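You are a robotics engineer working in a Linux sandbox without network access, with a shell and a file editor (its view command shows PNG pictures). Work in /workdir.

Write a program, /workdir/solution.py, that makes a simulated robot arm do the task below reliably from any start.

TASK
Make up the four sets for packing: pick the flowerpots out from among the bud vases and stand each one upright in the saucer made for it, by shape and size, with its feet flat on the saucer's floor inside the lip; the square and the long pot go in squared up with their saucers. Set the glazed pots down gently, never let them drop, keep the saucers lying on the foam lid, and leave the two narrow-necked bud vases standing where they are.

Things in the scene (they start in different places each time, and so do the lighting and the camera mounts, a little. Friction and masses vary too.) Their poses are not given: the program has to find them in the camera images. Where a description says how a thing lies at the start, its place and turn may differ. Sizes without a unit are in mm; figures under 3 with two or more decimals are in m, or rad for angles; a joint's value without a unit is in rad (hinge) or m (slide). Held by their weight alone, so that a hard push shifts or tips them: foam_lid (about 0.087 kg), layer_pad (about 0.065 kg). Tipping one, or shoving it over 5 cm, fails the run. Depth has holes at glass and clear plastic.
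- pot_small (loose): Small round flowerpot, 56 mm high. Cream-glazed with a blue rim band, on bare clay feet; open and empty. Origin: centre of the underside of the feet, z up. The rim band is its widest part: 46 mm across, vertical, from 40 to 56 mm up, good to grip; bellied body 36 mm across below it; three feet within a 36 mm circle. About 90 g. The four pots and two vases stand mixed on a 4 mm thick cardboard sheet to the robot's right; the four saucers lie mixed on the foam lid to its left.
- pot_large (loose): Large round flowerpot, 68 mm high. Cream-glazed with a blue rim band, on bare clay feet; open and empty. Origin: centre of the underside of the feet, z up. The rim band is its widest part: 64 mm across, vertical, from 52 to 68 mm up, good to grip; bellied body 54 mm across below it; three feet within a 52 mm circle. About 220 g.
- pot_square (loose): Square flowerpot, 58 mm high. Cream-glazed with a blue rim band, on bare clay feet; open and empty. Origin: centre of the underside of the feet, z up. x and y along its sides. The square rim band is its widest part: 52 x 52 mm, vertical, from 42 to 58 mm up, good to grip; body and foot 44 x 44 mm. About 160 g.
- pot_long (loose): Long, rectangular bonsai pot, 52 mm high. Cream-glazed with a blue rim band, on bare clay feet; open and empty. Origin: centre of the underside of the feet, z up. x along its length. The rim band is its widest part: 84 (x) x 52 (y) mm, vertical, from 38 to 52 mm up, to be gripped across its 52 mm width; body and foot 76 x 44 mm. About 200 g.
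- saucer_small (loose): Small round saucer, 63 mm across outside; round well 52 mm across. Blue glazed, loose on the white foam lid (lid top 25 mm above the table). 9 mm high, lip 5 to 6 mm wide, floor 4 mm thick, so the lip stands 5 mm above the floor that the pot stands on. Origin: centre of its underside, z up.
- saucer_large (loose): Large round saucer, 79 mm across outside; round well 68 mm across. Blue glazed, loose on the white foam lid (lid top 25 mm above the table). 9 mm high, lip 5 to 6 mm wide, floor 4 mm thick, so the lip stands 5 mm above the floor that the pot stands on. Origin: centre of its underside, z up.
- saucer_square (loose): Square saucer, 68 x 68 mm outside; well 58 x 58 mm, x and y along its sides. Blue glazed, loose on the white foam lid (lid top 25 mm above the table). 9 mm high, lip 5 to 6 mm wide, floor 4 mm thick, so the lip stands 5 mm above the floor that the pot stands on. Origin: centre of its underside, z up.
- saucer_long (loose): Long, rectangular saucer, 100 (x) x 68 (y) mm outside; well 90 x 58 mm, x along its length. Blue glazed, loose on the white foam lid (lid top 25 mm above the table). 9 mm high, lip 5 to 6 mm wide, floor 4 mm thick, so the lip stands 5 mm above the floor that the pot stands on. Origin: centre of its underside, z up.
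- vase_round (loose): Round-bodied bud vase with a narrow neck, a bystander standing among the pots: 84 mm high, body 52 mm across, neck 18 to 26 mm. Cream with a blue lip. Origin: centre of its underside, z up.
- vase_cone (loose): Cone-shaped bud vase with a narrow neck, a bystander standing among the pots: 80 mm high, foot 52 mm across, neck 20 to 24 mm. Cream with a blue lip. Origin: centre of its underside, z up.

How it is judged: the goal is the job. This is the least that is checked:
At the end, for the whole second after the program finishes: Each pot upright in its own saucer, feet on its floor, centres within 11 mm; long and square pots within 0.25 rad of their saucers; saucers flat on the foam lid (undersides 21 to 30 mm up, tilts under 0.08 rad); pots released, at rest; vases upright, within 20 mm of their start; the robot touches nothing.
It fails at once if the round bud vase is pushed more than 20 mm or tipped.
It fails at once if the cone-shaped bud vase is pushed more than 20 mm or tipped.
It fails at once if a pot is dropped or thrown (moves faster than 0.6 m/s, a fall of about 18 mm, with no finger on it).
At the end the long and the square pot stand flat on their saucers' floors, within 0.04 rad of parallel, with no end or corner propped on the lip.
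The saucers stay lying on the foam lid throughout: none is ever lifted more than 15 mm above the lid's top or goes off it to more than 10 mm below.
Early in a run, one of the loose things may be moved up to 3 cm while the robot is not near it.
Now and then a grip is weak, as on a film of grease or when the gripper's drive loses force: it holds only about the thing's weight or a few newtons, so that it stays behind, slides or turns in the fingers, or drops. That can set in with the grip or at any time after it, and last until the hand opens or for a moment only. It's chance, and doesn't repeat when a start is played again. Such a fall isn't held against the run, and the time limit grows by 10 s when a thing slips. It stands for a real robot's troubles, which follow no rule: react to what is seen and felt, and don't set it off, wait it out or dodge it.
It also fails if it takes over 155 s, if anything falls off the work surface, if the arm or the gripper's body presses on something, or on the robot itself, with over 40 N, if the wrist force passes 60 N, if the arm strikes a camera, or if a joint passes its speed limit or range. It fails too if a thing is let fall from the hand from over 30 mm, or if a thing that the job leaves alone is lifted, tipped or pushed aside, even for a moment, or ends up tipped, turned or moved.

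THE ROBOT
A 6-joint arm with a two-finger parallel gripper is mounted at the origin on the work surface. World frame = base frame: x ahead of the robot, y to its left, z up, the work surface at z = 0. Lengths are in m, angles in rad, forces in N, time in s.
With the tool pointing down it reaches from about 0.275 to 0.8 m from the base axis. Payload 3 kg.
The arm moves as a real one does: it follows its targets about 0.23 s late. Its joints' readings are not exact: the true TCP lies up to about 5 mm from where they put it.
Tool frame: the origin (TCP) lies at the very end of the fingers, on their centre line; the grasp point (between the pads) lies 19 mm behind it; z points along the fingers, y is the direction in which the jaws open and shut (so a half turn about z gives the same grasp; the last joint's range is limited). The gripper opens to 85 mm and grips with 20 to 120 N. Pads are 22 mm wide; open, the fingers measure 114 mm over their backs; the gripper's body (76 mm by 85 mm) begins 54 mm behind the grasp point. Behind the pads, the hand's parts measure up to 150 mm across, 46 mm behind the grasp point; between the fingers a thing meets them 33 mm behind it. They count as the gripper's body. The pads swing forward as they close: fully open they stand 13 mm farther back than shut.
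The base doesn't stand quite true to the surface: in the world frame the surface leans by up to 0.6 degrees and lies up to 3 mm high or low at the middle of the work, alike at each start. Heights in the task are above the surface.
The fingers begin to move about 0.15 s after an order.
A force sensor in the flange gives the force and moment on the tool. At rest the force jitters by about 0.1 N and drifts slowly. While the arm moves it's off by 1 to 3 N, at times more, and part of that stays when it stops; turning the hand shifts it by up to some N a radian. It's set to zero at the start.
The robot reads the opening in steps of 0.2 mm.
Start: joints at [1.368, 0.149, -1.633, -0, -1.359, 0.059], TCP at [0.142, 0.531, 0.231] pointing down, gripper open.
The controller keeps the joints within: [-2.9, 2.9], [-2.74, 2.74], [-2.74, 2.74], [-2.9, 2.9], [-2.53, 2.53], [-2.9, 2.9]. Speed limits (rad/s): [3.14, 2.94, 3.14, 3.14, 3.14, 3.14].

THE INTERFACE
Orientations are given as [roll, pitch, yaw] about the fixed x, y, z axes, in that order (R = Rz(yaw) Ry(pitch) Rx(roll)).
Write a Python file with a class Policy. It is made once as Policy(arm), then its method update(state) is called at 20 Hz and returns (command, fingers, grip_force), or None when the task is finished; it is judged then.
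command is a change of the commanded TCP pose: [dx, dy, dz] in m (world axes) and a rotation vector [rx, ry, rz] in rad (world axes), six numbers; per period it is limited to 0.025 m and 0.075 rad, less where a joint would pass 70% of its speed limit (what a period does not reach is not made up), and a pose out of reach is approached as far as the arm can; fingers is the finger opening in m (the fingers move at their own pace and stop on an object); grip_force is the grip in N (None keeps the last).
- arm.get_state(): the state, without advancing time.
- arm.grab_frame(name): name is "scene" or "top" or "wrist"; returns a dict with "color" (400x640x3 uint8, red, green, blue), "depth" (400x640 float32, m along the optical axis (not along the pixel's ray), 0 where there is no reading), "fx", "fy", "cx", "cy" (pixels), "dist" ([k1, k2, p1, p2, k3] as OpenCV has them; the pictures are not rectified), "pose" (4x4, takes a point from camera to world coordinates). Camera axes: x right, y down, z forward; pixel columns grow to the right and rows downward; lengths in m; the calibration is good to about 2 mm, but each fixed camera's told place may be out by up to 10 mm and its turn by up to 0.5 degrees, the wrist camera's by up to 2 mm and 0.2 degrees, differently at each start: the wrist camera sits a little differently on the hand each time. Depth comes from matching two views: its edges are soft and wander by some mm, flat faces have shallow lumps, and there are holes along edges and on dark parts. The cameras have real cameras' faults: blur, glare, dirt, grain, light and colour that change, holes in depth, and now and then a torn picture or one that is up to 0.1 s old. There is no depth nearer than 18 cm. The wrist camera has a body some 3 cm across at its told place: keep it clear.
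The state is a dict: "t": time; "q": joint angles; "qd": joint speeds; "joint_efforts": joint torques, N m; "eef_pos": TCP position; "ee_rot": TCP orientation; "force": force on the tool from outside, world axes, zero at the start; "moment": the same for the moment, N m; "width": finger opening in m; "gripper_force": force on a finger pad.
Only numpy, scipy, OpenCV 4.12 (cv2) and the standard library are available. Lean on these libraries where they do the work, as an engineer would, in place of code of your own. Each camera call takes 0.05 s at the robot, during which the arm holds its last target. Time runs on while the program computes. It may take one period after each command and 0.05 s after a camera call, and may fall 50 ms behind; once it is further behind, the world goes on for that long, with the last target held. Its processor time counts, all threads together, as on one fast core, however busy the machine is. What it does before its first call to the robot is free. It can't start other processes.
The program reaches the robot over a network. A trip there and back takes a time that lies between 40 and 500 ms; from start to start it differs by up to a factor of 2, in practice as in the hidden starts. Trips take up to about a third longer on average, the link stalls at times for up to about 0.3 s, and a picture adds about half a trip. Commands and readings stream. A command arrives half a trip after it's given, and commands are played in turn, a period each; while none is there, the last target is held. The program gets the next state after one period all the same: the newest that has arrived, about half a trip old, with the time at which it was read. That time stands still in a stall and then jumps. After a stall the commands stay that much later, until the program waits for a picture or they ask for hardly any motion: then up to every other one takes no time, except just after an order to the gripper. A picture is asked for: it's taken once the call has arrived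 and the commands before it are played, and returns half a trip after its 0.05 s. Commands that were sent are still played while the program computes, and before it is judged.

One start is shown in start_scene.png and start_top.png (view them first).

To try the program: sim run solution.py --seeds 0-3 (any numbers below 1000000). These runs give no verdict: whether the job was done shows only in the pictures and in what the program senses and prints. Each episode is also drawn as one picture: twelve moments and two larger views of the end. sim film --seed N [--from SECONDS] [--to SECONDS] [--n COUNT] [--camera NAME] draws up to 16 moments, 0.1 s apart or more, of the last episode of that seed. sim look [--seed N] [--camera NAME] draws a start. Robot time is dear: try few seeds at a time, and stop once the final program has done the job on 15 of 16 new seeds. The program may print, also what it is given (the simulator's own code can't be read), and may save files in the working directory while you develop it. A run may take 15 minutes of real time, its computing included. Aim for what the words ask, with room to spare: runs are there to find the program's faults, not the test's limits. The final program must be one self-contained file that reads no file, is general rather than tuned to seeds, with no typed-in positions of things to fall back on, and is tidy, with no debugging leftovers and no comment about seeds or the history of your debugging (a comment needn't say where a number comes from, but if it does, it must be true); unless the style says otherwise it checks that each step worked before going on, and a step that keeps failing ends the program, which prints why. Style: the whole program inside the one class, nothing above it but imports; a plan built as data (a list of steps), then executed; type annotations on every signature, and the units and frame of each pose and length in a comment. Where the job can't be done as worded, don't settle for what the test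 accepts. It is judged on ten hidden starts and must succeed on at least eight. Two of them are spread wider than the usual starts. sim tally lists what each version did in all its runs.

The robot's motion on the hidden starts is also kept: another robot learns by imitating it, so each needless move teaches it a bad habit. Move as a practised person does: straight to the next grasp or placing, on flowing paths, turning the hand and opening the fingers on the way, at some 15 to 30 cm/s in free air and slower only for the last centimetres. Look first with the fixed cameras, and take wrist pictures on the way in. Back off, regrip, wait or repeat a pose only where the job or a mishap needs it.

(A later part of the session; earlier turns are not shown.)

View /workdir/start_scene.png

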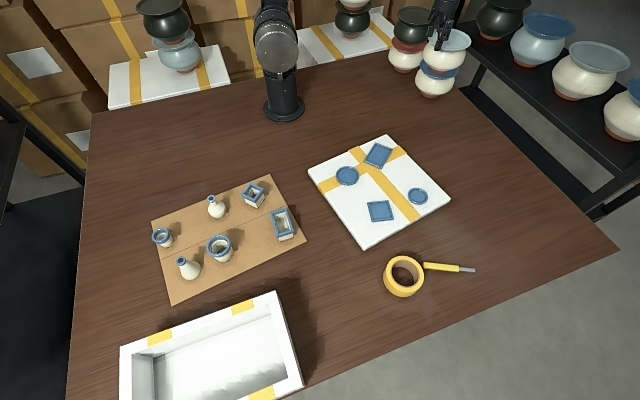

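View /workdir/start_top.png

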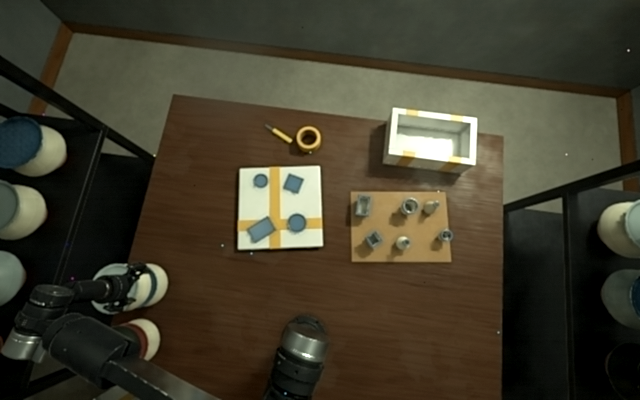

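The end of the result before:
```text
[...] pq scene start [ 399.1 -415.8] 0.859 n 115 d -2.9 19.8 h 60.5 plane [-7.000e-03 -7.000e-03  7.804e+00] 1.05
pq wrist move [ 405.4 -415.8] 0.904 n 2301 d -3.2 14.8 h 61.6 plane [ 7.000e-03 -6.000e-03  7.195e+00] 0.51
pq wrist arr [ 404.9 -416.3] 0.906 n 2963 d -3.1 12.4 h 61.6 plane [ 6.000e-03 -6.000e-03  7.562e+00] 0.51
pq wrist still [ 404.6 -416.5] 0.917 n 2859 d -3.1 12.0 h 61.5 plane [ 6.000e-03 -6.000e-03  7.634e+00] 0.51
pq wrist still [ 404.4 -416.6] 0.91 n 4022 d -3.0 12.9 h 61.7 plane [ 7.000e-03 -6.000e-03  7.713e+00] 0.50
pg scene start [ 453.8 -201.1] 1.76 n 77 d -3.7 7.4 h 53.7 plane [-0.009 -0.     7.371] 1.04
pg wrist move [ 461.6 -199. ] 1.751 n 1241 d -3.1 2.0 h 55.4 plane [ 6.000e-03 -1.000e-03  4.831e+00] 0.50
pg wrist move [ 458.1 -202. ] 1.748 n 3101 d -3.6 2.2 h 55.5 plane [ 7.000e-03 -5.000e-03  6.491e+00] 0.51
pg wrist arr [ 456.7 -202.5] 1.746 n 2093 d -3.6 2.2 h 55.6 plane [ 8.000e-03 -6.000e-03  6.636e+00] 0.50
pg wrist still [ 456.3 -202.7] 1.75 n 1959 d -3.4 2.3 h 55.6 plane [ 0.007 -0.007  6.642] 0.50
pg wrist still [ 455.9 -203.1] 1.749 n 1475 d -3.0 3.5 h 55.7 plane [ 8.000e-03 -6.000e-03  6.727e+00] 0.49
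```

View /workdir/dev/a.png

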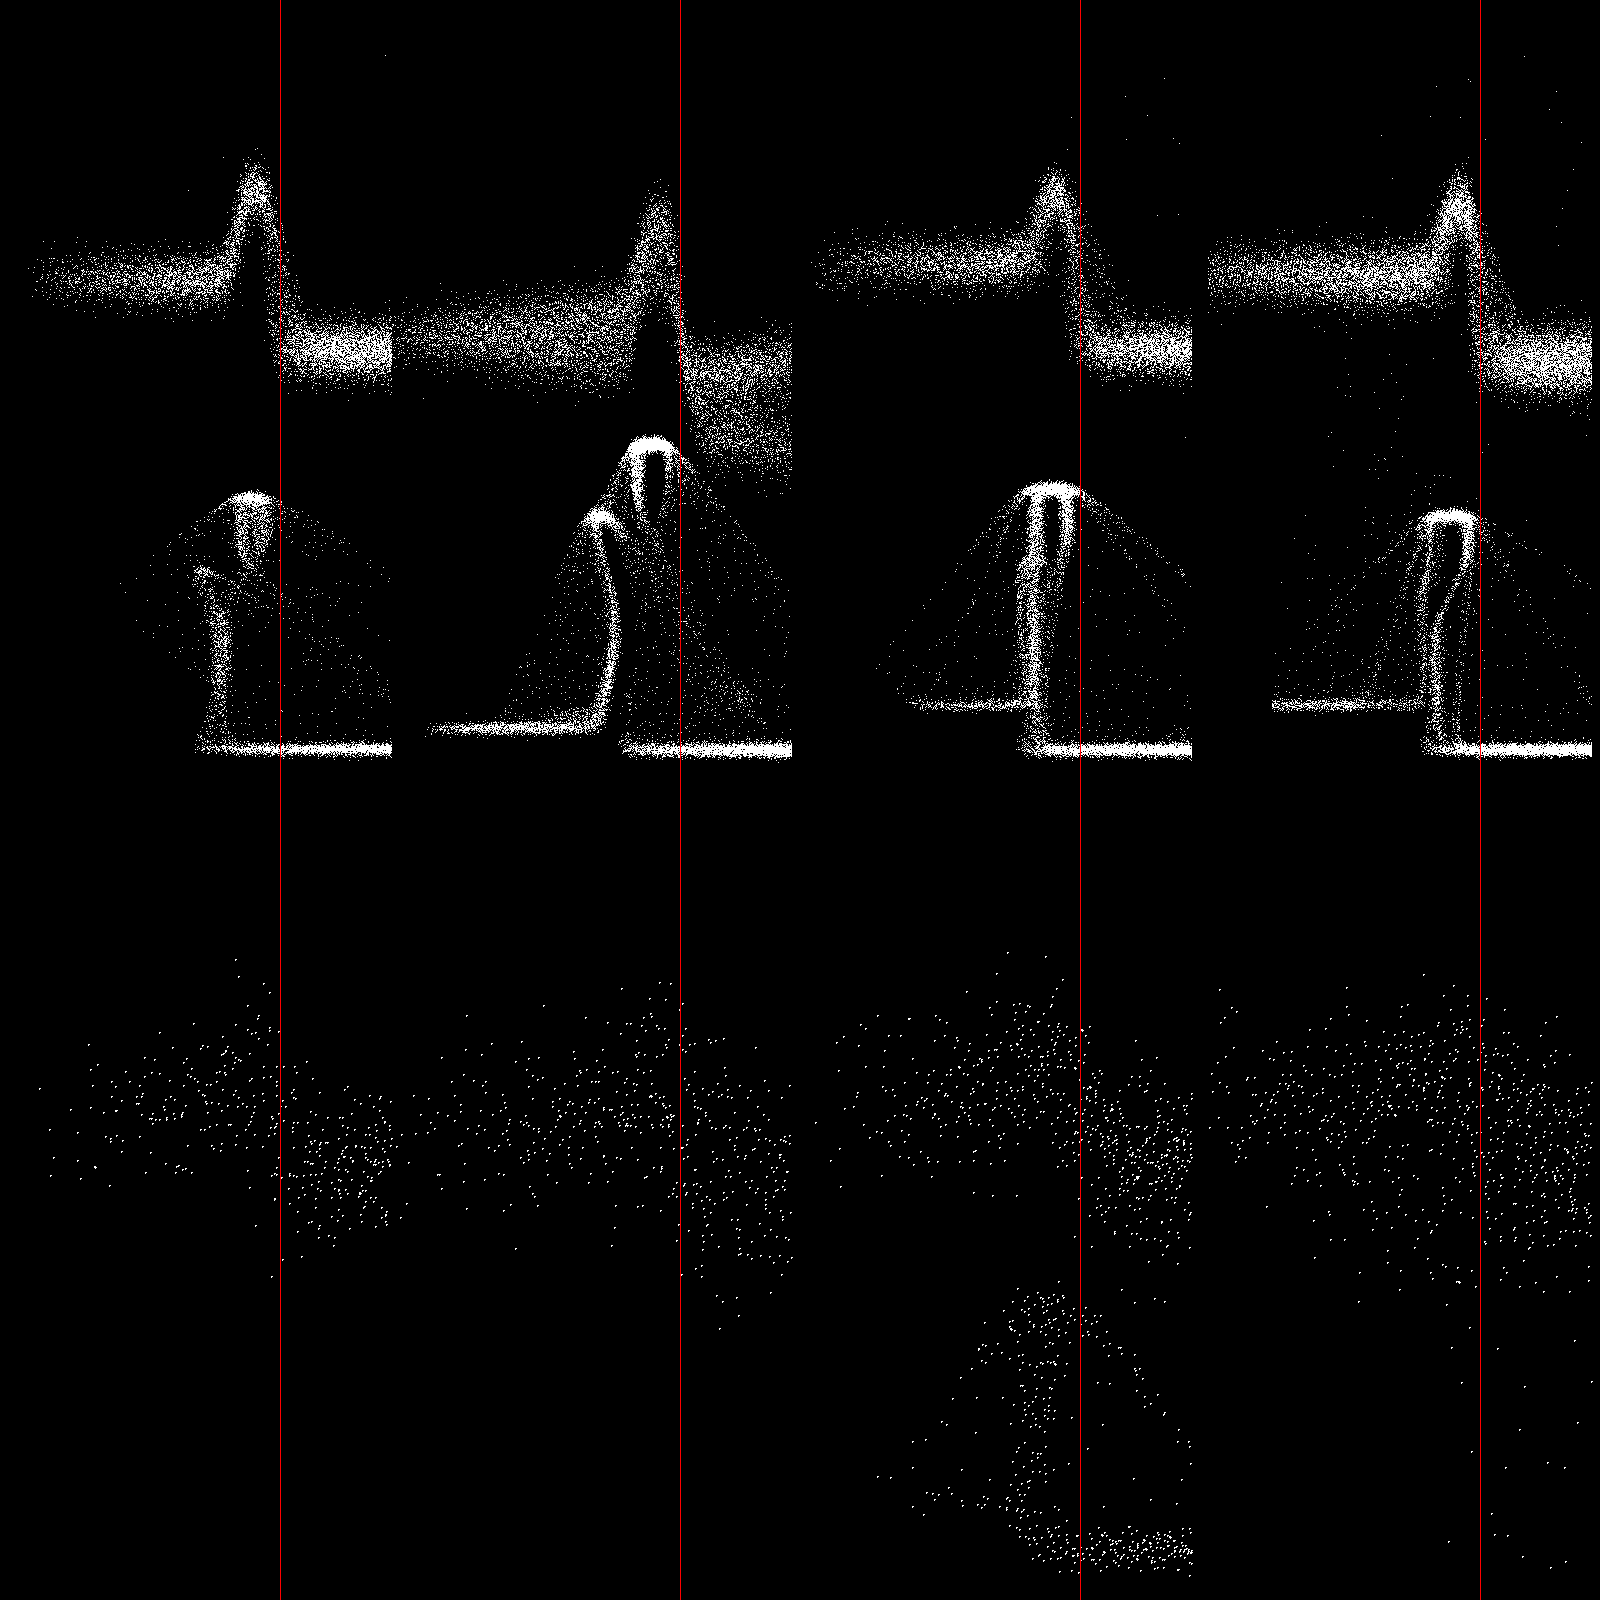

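```bash
cd /workdir && mkdir -p dev/fx && cat > dev/p0.py <<'E'
import numpy as np, pickle, zlib
class Policy:
    def __init__(s, arm):
        s.arm=arm
    def update(s, st):
        out={n:s.arm.grab_frame(n) for n in ['scene','top']}
        k='%08x'%zlib.crc32(out['top']['color'].tobytes())
        print(k,s.arm.get_state()['t'])
        pickle.dump(out,open('/workdir/dev/fx/%s.pkl'%k,'wb'))
        return None
E
cp dev/p0_22722.pkl dev/fx/0.pkl; sim run dev/p0.py --seeds 1-11 | grep -v peaks
cat > dev/v4.py <<'E'
from u import *
ims=[]
for p in sorted(glob.glob('dev/fx/*.pkl')):
    d=pickle.load(open(p,'rb'))
    a=np.hstack([d['top']['color'][60:330,120:520],d['scene']['color'][70:340,90:490]])[...,::-1].copy()
    cv2.putText(a,p[7:-4],(5,15),0,.5,(0,255,0));ims.append(a)
cv2.imwrite('dev/a.png',np.vstack([np.hstack(ims[i:i+2]) for i in range(0,12,2)]))
E
python3 dev/v4.py
```

View /workdir/dev/a.png

```text
seed 1: ran (1.61 s)
  printed:
    8eedef89 0.275
seed 2: ran (1.69 s)
  printed:
    ba09c7ff 0.3583
seed 3: ran (1.57 s)
  printed:
    c220d05b 0.2333
seed 4: ran (1.58 s)
  printed:
    d10867f8 0.2583
seed 5: ran (1.82 s)
  printed:
    49b7dfaa 0.4833
seed 6: ran (1.57 s)
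  printed:
    5d36701b 0.25
seed 7: ran (1.54 s)
  printed:
    4f585b86 0.225
seed 8: ran (1.61 s)
  printed:
    573a21cd 0.2833
seed 9: ran (1.53 s)
  printed:
    d05b2808 0.2083
seed 10: ran (1.53 s)
  printed:
    501cda5e 0.2167
seed 11: ran (1.62 s)
  printed:
    6833eee1 0.2833
11 run
```

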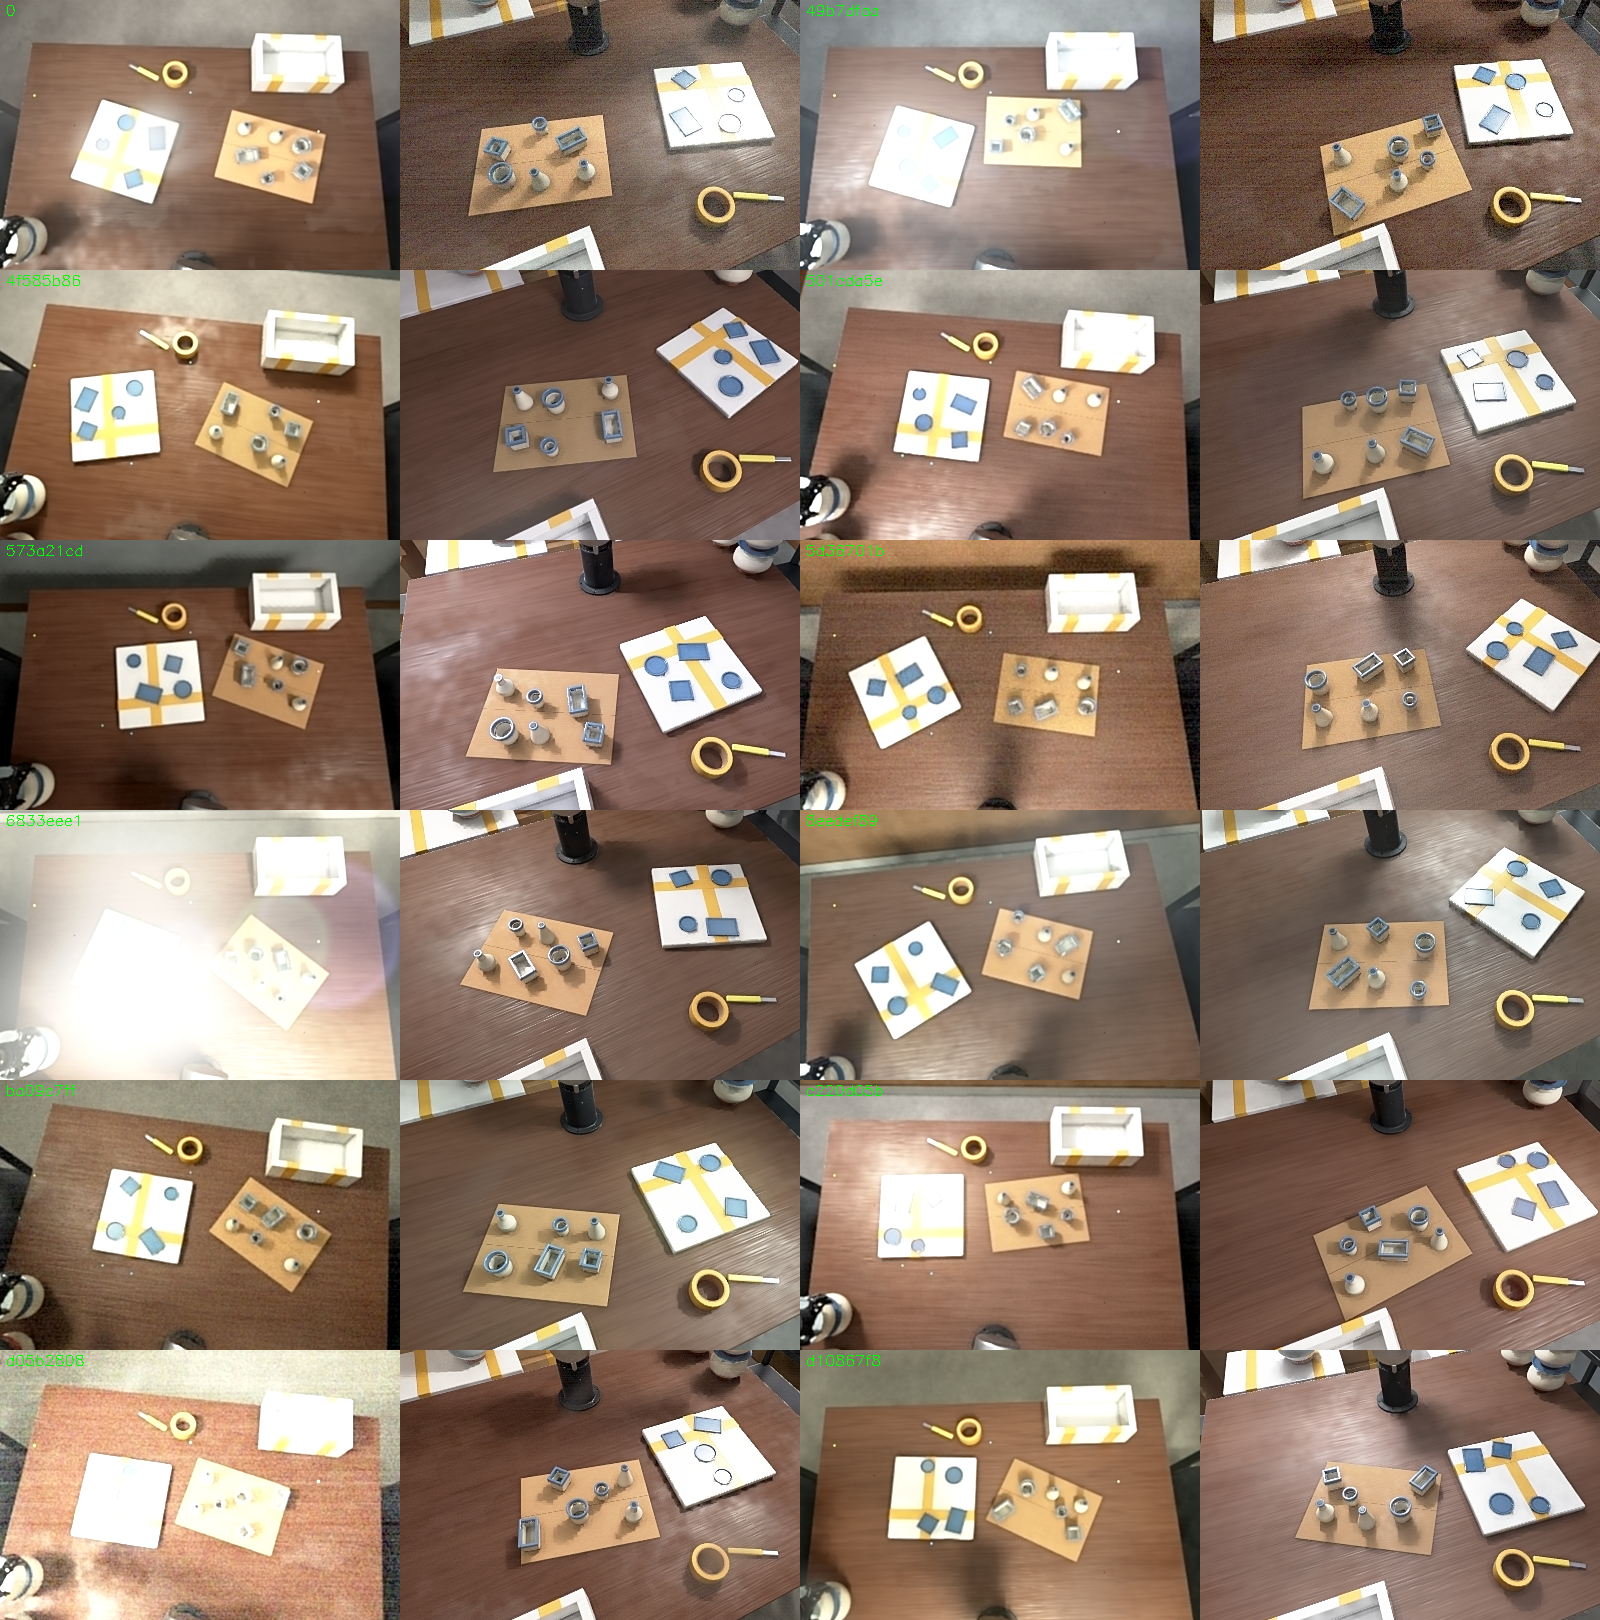

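```bash
cd /workdir && cat > dev/v5.py <<'E'
from u import *
import time
from scipy.optimize import linear_sum_assignment
from scipy import ndimage
rng=np.random.default_rng(0)
# half x, half y, round, height, floor, rim width
S={'ss':(31.5,31.5,1,9,4,5.5),'sl':(39.5,39.5,1,9,4,5.5),'sq':(34,34,0,9,4,5),'sg':(50,34,0,9,4,5),
'ps':(23,23,1,56,5,7),'pl':(32,32,1,68,5,7),'pq':(26,26,0,58,10,7),'pg':(42,26,0,52,10,7),'v':(26,26,1,82,0,0)}
C=2.5
def sd(x,y,yaw,s):
    c,n=np.cos(yaw),np.sin(yaw);u=x*c+y*n;v=-x*n+y*c
    return np.hypot(u,v)-s[0] if s[2] else np.maximum(abs(u)-s[0],abs(v)-s[1])
g=np.arange(-26,27)*C;X,Y=np.meshgrid(g,g,indexing='ij')
T={}
for k,s in S.items():
    ys=[0] if s[2] else np.arange(0,np.pi/2 if s[0]==s[1] else np.pi,np.pi/24)
    T[k]=[]
    for y in ys:
        d=sd(X,Y,y,s)
        t=np.where(d>0,0,np.where(d>-s[5],s[3],s[4])) if k!='v' else np.interp(d,[-14,-12,-1,0],[82,50,20,0])
        T[k].append((y,cv2.GaussianBlur(t.astype(np.float32),(0,0),.8)))
def plane(P,tol):
    P=P[rng.choice(len(P),2000)];A=np.c_[P[:,:2],np.ones(len(P))]
    i=rng.integers(len(P),size=(100,3));c=(np.linalg.pinv(A[i])@P[i,2:])[...,0]
    sc=(abs(c@A.T-P[:,2])<tol).sum(1)*(np.hypot(c[:,0],c[:,1])<.04);c=c[sc.argmax()]
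    for _ in range(3):
        m=abs(A@c-P[:,2])<tol;c=np.linalg.lstsq(A[m],P[m,2],rcond=None)[0]
    return c
def match(P,h,names):
    o=P[:,:2].min(0)-30;ij=np.round((P[:,:2]-o)/C).astype(int);H=np.full(ij.max(0)+13,-np.inf,np.float32)
    np.maximum.at(H,tuple(ij.T),h.astype(np.float32));M=np.isfinite(H).astype(np.float32);H[M==0]=0
    G={};YW={}
    for k in set(names):
        a=np.array([2*cv2.filter2D(H,-1,t,borderType=0)-cv2.filter2D(M,-1,t*t,borderType=0) for y,t in T[k]])
        G[k]=a.max(0);YW[k]=a.argmax(0)
    best=np.max(list(G.values()),0);sites=[]
    I,J=np.indices(best.shape)
    for _ in range(len(names)+2):
        i,j=np.unravel_index(best.argmax(),best.shape);r=np.hypot(I-i,J-j)*C;best[r<50]=-np.inf;sites.append(r<15)
    sc=np.array([[G[k][s].max() for s in sites] for k in names])
    a,b=linear_sum_assignment(-sc);out=[]
    for x,y in zip(a,b):
        k=names[x];i,j=np.unravel_index(np.where(sites[y],G[k],-np.inf).argmax(),best.shape)
        t=T[k][YW[k][i,j]];e=cv2.filter2D(M,-1,t[1]**2,borderType=0)[i,j]
        s2=sc.copy();s2[x,y]=-1e9;aa,bb=linear_sum_assignment(-s2)
        out.append((k,o+np.array([i,j])*C,t[0],sc[x,y]/e,(sc[a,b].sum()-s2[aa,bb].sum())/e))
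    return out
ims=[]
for p in sorted(glob.glob('dev/fx/*.pkl')):
  d=pickle.load(open(p,'rb'));res=[]
  for n in('scene','top'):
    f=d[n];P=cloud(f)[f['depth']>0]*1000;t0=time.process_time()
    r=np.hypot(P[:,0],P[:,1]);P=P[(r>220)&(r<850)&(P[:,0]>150)&(P[:,2]>-40)]
    c=plane(P[P[:,2]<40],2.5);h=P[:,2]-P[:,:2]@c[:2]-c[2]
    ij=np.round((P[:,:2]-[0,-900])/8).astype(int);m=np.zeros((120,230),np.uint8);L=abs(h-27)<8;m[tuple(ij[L].T)]=1
    m=cv2.morphologyEx(m,cv2.MORPH_OPEN,np.ones((5,5)));lab,_=ndimage.label(m);m=ndimage.binary_fill_holes(lab==np.bincount(lab.ravel())[1:].argmax()+1)
    on=ndimage.binary_erosion(m)[tuple(ij.T)];c2=plane(P[on],1.5)
    sa=match(P[on],np.clip(P[on,2]-P[on,:2]@c2[:2]-c2[2],-2,11),['ss','sl','sq','sg'])
    tall=np.zeros_like(m);tall[tuple(ij[h>105].T)]=1;tall=ndimage.binary_dilation(tall|m,iterations=2)
    k=~tall[tuple(ij.T)]&(P[:,1]<150)
    po=match(P[k],h[k]-4,['ps','pl','pq','pg','v','v'])
    res.append(sa+po);dt=time.process_time()-t0
  print(p,dt)
  for a,b in zip(*res): print('  ',a[0],a[1].round(),'%.2f q %.2f m %.2f |'%a[2:],(b[1]-a[1]).round(),'%.2f q %.2f m %.2f'%b[2:])
E
python3 dev/v5.py
```

```text
dev/fx/0.pkl 0.86250823
   ss [492. 136.] 0.00 q 0.74 m 0.23 | [  4. 245.] 0.00 q 0.18 m 0.18
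   sl [580. 293.] 0.00 q 0.84 m 0.20 | [ 6. -3.] 0.00 q 0.51 m 0.27
   sq [352. 246.] 0.39 q 0.70 m 0.20 | [ 4. -0.] 0.39 q 0.64 m 0.26
   sg [515. 163.] 0.13 q 1.08 m 0.26 | [ 6. -0.] 0.13 q 0.40 m 0.27
   ps [ 363. -277.] 0.00 q 0.75 m 0.00 | [ 5. -3.] 0.00 q 1.00 m 0.92
   pl [ 495. -417.] 0.00 q 1.01 m 0.37 | [5. 2.] 0.00 q 0.67 m 0.20
   pq [ 398. -415.] 0.79 q 1.06 m 0.18 | [ 0. -3.] 0.92 q 1.01 m 0.29
   pg [ 453. -202.] 1.70 q 0.94 m 0.17 | [ 5. -1.] 1.70 q 1.02 m 0.67
   v [ 565. -195.] 0.00 q 1.07 m 0.00 | [5. 2.] 0.00 q 1.02 m -0.00
   v [ 538. -325.] 0.00 q 0.97 m 0.00 | [ 8. -1.] 0.00 q 0.93 m -0.00
dev/fx/49b7dfaa.pkl 0.9170104779999999
   ss [548. 369.] 0.00 q 0.88 m 0.54 | [   5. -196.] 0.00 q 1.15 m 0.28
   sl [406. 344.] 0.00 q 0.67 m 0.25 | [5. 4.] 0.00 q 0.75 m 0.05
   sq [338. 251.] 0.65 q 1.20 m 0.26 | [2. 7.] 0.65 q 1.18 m 0.21
   sg [526. 194.] 2.23 q 1.13 m 0.43 | [2. 7.] 2.09 q 1.45 m 0.29
   ps [595. -68.] 0.00 q 0.82 m 0.37 | [-0.  3.] 0.00 q 1.03 m 0.67
   pl [ 535. -135.] 0.00 q 0.84 m 0.35 | [-3.  3.] 0.00 q 1.03 m 0.50
   pq [488.  -8.] 0.00 q 0.88 m 0.42 | [-0.  3.] 0.00 q 0.99 m 0.53
   pg [ 640. -313.] 0.65 q 1.16 m 0.66 | [-8.  1.] 0.65 q 0.84 m 0.21
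   v [ 625. -165.] 0.00 q 1.10 m 0.00 | [-148. -134.] 0.00 q 0.89 m -0.00
   v [ 483. -303.] 0.00 q 0.99 m 0.00 | [140. 138.] 0.00 q 0.88 m -0.00
dev/fx/4f585b86.pkl 0.8313603860000001
   ss [474. 336.] 0.00 q 1.18 m 0.55 | [ 2. -3.] 0.00 q 0.65 m 0.51
   sl [582. 291.] 0.00 q 0.91 m 0.22 | [ 5. -5.] 0.00 q 0.56 m 0.13
   sq [387. 451.] 1.44 q 1.23 m 0.31 | [ 207. -203.] 0.26 q 0.09 m 0.02
   sg [517. 476.] 2.88 q 1.09 m 0.46 | [-0. -3.] 2.88 q 0.35 m 0.01
   ps [ 540. -285.] 0.00 q 0.97 m 0.61 | [10. -9.] 0.00 q 0.69 m 0.40
   pl [ 408. -228.] 0.00 q 0.92 m 0.42 | [ 5. -9.] 0.00 q 0.80 m 0.33
   pq [ 475. -358.] 1.44 q 1.01 m 0.49 | [ 5. -9.] 1.44 q 0.86 m 0.34
   pg [ 555. -105.] 2.88 q 1.11 m 0.45 | [ 5. -4.] 2.88 q 0.90 m 0.45
   v [435. -60.] 0.00 q 0.98 m -0.00 | [ 3. -4.] 0.00 q 0.99 m 0.00
   v [ 343. -315.] 0.00 q 1.03 m -0.00 | [ 8. -9.] 0.00 q 0.89 m 0.00
dev/fx/501cda5e.pkl 0.7778112220000004
   ss [567. 358.] 0.00 q 0.47 m 0.22 | [-185. -192.] 0.00 q 0.91 m 0.07
   sl [449. 323.] 0.00 q 0.54 m 0.22 | [-8. -2.] 0.00 q 1.02 m 0.12
   sq [392. 171.] 0.13 q 1.02 m 0.22 | [142.  -2.] 1.18 q 0.63 m 0.06
   sg [539. 173.] 1.18 q 0.79 m 0.31 | [-83. 183.] 1.18 q 0.62 m 0.12
   ps [ 433. -252.] 0.00 q 0.83 m 0.47 | [ -2. -11.] 0.00 q 1.06 m 0.88
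   pl [ 463. -172.] 0.00 q 0.89 m 0.37 | [-5. -6.] 0.00 q 0.92 m 0.30
   pq [458. -75.] 1.31 q 0.91 m 0.54 | [-7. -4.] 1.18 q 0.94 m 0.38
   pg [ 630. -105.] 0.79 q 1.07 m 0.50 | [ 0. -1.] 0.79 q 1.08 m 0.71
   v [ 603. -360.] 0.00 q 1.09 m 0.00 | [-5. -6.] 0.00 q 1.00 m 0.00
   v [ 615. -222.] 0.00 q 0.95 m 0.00 | [-2. -6.] 0.00 q 0.88 m 0.00
dev/fx/573a21cd.pkl 0.8008144819999998
   ss [611. 262.] 0.00 q 0.75 m 0.07 | [-136.  -28.] 0.00 q 0.49 m 0.09
   sl [489.  59.] 0.00 q 0.94 m 0.32 | [-11.  -1.] 0.00 q 0.43 m 0.07
   sq [596.  99.] 1.31 q 1.04 m 0.31 | [-9. -3.] 1.31 q 0.74 m 0.09
   sg [474. 194.] 1.31 q 1.31 m 0.51 | [-9.  2.] 1.31 q 1.02 m 0.29
   ps [ 498. -323.] 0.00 q 0.81 m 0.03 | [-12.  -4.] 0.00 q 0.88 m 0.61
   pl [ 578. -415.] 0.00 q 1.03 m 0.47 | [-12.  -4.] 0.00 q 0.68 m 0.21
   pq [ 658. -188.] 1.18 q 1.05 m 0.39 | [-10.  -2.] 1.05 q 0.78 m 0.35
   pg [ 543. -208.] 3.01 q 0.99 m 0.40 | [-12.  -2.] 3.01 q 1.00 m 0.51
   v [ 425. -408.] 0.00 q 0.93 m 0.00 | [-12.  -2.] 0.00 q 1.18 m 0.00
   v [ 600. -333.] 0.00 q 0.88 m 0.00 | [-10.  -4.] 0.00 q 0.97 m 0.00
dev/fx/5d36701b.pkl 0.8647720040000006
   ss [540. 370.] 0.00 q 0.96 m 0.11 | [-131.  -37.] 0.00 q 0.50 m 0.30
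   sl [583. 310.] 0.00 q 0.45 m 0.01 | [-109.  -82.] 0.00 q 0.54 m 0.13
   sq [510. 468.] 1.44 q 1.07 m 0.01 | [-4.  0.] 0.00 q 0.99 m 0.15
   sg [560. 338.] 2.09 q 1.15 m 0.29 | [-4.  3.] 2.09 q 0.82 m 0.33
   ps [ 573. -109.] 0.00 q 0.70 m 0.33 | [-5.  2.] 0.00 q 1.06 m 0.81
   pl [ 420. -354.] 0.00 q 0.86 m 0.33 | [-5. -3.] 0.00 q 0.84 m 0.44
   pq [425. -79.] 0.26 q 0.88 m 0.42 | [-5. -1.] 0.39 q 0.93 m 0.58
   pg [ 410. -194.] 1.96 q 0.91 m 0.35 | [-2. -3.] 1.96 q 1.00 m 0.57
   v [ 560. -229.] 0.00 q 1.02 m 0.00 | [-5.  2.] 0.00 q 1.09 m 0.00
   v [ 525. -361.] 0.00 q 0.87 m 0.00 | [-2. -1.] 0.00 q 0.82 m 0.00
dev/fx/6833eee1.pkl 0.921679396
   ss [514. 199.] 0.00 q 0.71 m 0.21 | [1. 3.] 0.00 q 0.49 m 0.18
   sl [387. 417.] 0.00 q 0.67 m 0.08 | [ 223. -117.] 0.00 q 0.87 m 0.21
   sq [327. 279.] 1.44 q 1.17 m 0.13 | [3. 6.] 1.44 q 0.82 m 0.10
   sg [572. 294.] 1.05 q 1.03 m 0.25 | [1. 6.] 1.05 q 0.97 m 0.11
   ps [ 295. -319.] 0.00 q 0.83 m 0.67 | [-3.  9.] 0.00 q 1.10 m 0.76
   pl [ 468. -226.] 0.00 q 0.89 m 0.35 | [-1.  7.] 0.00 q 0.84 m 0.12
   pq [ 453. -129.] 0.00 q 0.97 m 0.46 | [-1.  7.] 1.44 q 0.89 m 0.16
   pg [ 443. -336.] 0.13 q 1.05 m 0.42 | [-3.  7.] 0.13 q 1.04 m 0.55
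   v [ 375. -439.] 0.00 q 0.96 m 0.00 | [-3. 12.] 0.00 q 0.93 m 0.00
   v [ 350. -244.] 0.00 q 1.04 m 0.00 | [ 2. 12.] 0.00 q 0.94 m 0.00
dev/fx/8eedef89.pkl 0.9852802090000008
   ss [573. 305.] 0.00 q 0.90 m 0.11 | [-7. 13.] 0.00 q 0.91 m 0.60
   sl [358. 385.] 0.00 q 0.95 m 0.17 | [-12.  16.] 0.00 q 0.41 m 0.15
   sq [486. 450.] 1.44 q 1.04 m 0.18 | [-9. 13.] 0.00 q 0.58 m 0.17
   sg [421. 200.] 1.05 q 1.44 m 0.28 | [-12.  11.] 1.05 q 0.82 m 0.22
   ps [ 655. -118.] 0.00 q 1.14 m 0.77 | [-5. 10.] 0.00 q 0.83 m 0.52
   pl [533. -48.] 0.00 q 0.84 m 0.28 | [-10.  12.] 0.00 q 1.07 m 0.52
   pq [ 420. -158.] 0.39 q 0.99 m 0.37 | [-12.  10.] 0.52 q 1.09 m 0.61
   pg [ 518. -296.] 1.96 q 1.11 m 0.57 | [-10.   7.] 1.96 q 1.11 m 0.57
   v [ 573. -216.] 0.00 q 1.03 m 0.00 | [-12.  10.] 0.00 q 0.92 m 0.00
   v [ 395. -288.] 0.00 q 0.91 m 0.00 | [-10.  10.] 0.00 q 0.98 m 0.00
dev/fx/ba09c7ff.pkl 0.8207468109999994
   ss [592. 155.] 0.00 q 0.62 m 0.24 | [15. -8.] 0.00 q 0.95 m 0.39
   sl [407. 348.] 0.00 q 1.23 m 0.39 | [ -40. -180.] 0.00 q 0.20 m 0.03
   sq [602. 325.] 1.05 q 1.15 m 0.30 | [10. -5.] 0.92 q 0.66 m 0.03
   sg [392. 195.] 0.79 q 1.15 m 0.49 | [ 8. -3.] 0.79 q 0.64 m 0.04
   ps [ 460. -206.] 0.00 q 0.87 m 0.46 | [12. -5.] 0.00 q 1.11 m 0.81
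   pl [ 510. -396.] 0.00 q 1.12 m 0.36 | [12. -5.] 0.00 q 0.80 m 0.29
   pq [ 598. -159.] 1.05 q 1.21 m 0.60 | [12. -5.] 0.92 q 1.10 m 0.54
   pg [ 555. -264.] 2.36 q 1.04 m 0.56 | [10. -5.] 2.36 q 0.83 m 0.39
   v [ 378. -354.] 0.00 q 1.00 m 0.00 | [12. -5.] 0.00 q 1.02 m -0.00
   v [ 503. -111.] 0.00 q 0.87 m 0.00 | [12. -5.] 0.00 q 1.00 m -0.00
dev/fx/c220d05b.pkl 0.8793028519999986
   ss [389. 311.] 0.00 q 0.79 m 0.19 | [ 2. -5.] 0.00 q 0.81 m 0.43
   sl [604. 379.] 0.00 q 0.40 m 0.11 | [-178.   35.] 0.00 q 0.43 m 0.17
   sq [584. 266.] 0.79 q 1.03 m 0.13 | [ 2. -8.] 0.79 q 0.62 m 0.17
   sg [566. 384.] 3.01 q 1.11 m 0.33 | [ 4. -8.] 3.01 q 0.95 m 0.41
   ps [ 518. -284.] 0.00 q 0.83 m 0.45 | [  2. -10.] 0.00 q 0.82 m 0.48
   pl [508. -64.] 0.00 q 0.94 m 0.45 | [ 5. -5.] 0.00 q 0.99 m 0.32
   pq [ 453. -199.] 0.13 q 0.98 m 0.58 | [-0. -7.] 0.13 q 1.06 m 0.34
   pg [ 575. -164.] 1.18 q 1.17 m 0.59 | [ 2. -7.] 1.18 q 1.12 m 0.60
   v [ 633. -294.] 0.00 q 1.10 m 0.00 | [-0. -7.] 0.00 q 1.03 m -0.00
   v [588. -29.] 0.00 q 1.01 m 0.00 | [ 5. -7.] 0.00 q 0.93 m -0.00
dev/fx/d05b2808.pkl 0.8173075920000024
   ss [572. 299.] 0.00 q 0.79 m 0.72 | [18.  5.] 0.00 q 0.60 m 0.18
   sl [464. 299.] 0.00 q 0.52 m 0.23 | [18.  3.] 0.00 q 0.79 m 0.17
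   sq [367. 232.] 0.00 q 0.94 m 0.29 | [ 28. 178.] 0.92 q 0.38 m 0.03
   sg [354. 379.] 1.05 q 0.66 m 0.37 | [21.  0.] 1.05 q 0.79 m 0.27
   ps [473. -83.] 0.00 q 0.85 m 0.43 | [15.  2.] 0.00 q 0.96 m 0.66
   pl [ 513. -170.] 0.00 q 0.84 m 0.34 | [15. -0.] 0.00 q 0.88 m 0.30
   pq [ 378. -188.] 0.65 q 0.96 m 0.45 | [13. -0.] 0.79 q 1.04 m 0.42
   pg [ 520. -318.] 2.88 q 1.02 m 0.48 | [10. -0.] 2.88 q 1.00 m 0.59
   v [578. -20.] 0.00 q 1.09 m 0.00 | [-115.   30.] 0.00 q 0.93 m 0.00
   v [445.   7.] 0.00 q 0.85 m 0.00 | [150. -28.] 0.00 q 1.09 m 0.00
dev/fx/d10867f8.pkl 0.9643344439999986
   ss [641. 273.] 0.00 q 0.71 m 0.44 | [-190. -123.] 0.00 q 1.19 m 0.24
   sl [601. 165.] 0.00 q 0.75 m 0.14 | [-223.    2.] 0.00 q 1.08 m 0.13
   sq [378. 168.] 1.18 q 0.81 m 0.11 | [ 30. 104.] 1.05 q 1.25 m 0.17
   sg [413. 155.] 2.88 q 0.71 m 0.06 | [2. 4.] 2.88 q 1.67 m 0.21
   ps [ 435. -264.] 0.00 q 0.73 m 0.36 | [ 3. -5.] 0.00 q 1.15 m 0.71
   pl [ 533. -134.] 0.00 q 0.86 m 0.30 | [ 5. -2.] 0.00 q 1.14 m 0.48
   pq [ 350. -309.] 0.00 q 0.88 m 0.36 | [-2.  0.] 0.00 q 0.84 m 0.41
   pg [448. -34.] 2.09 q 0.87 m 0.26 | [0. 0.] 2.09 q 0.98 m 0.43
   v [ 463. -349.] 0.00 q 0.98 m 0.00 | [-2.  0.] 0.00 q 1.00 m 0.00
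   v [ 520. -242.] 0.00 q 0.92 m 0.00 | [0. 3.] 0.00 q 0.83 m 0.00
```

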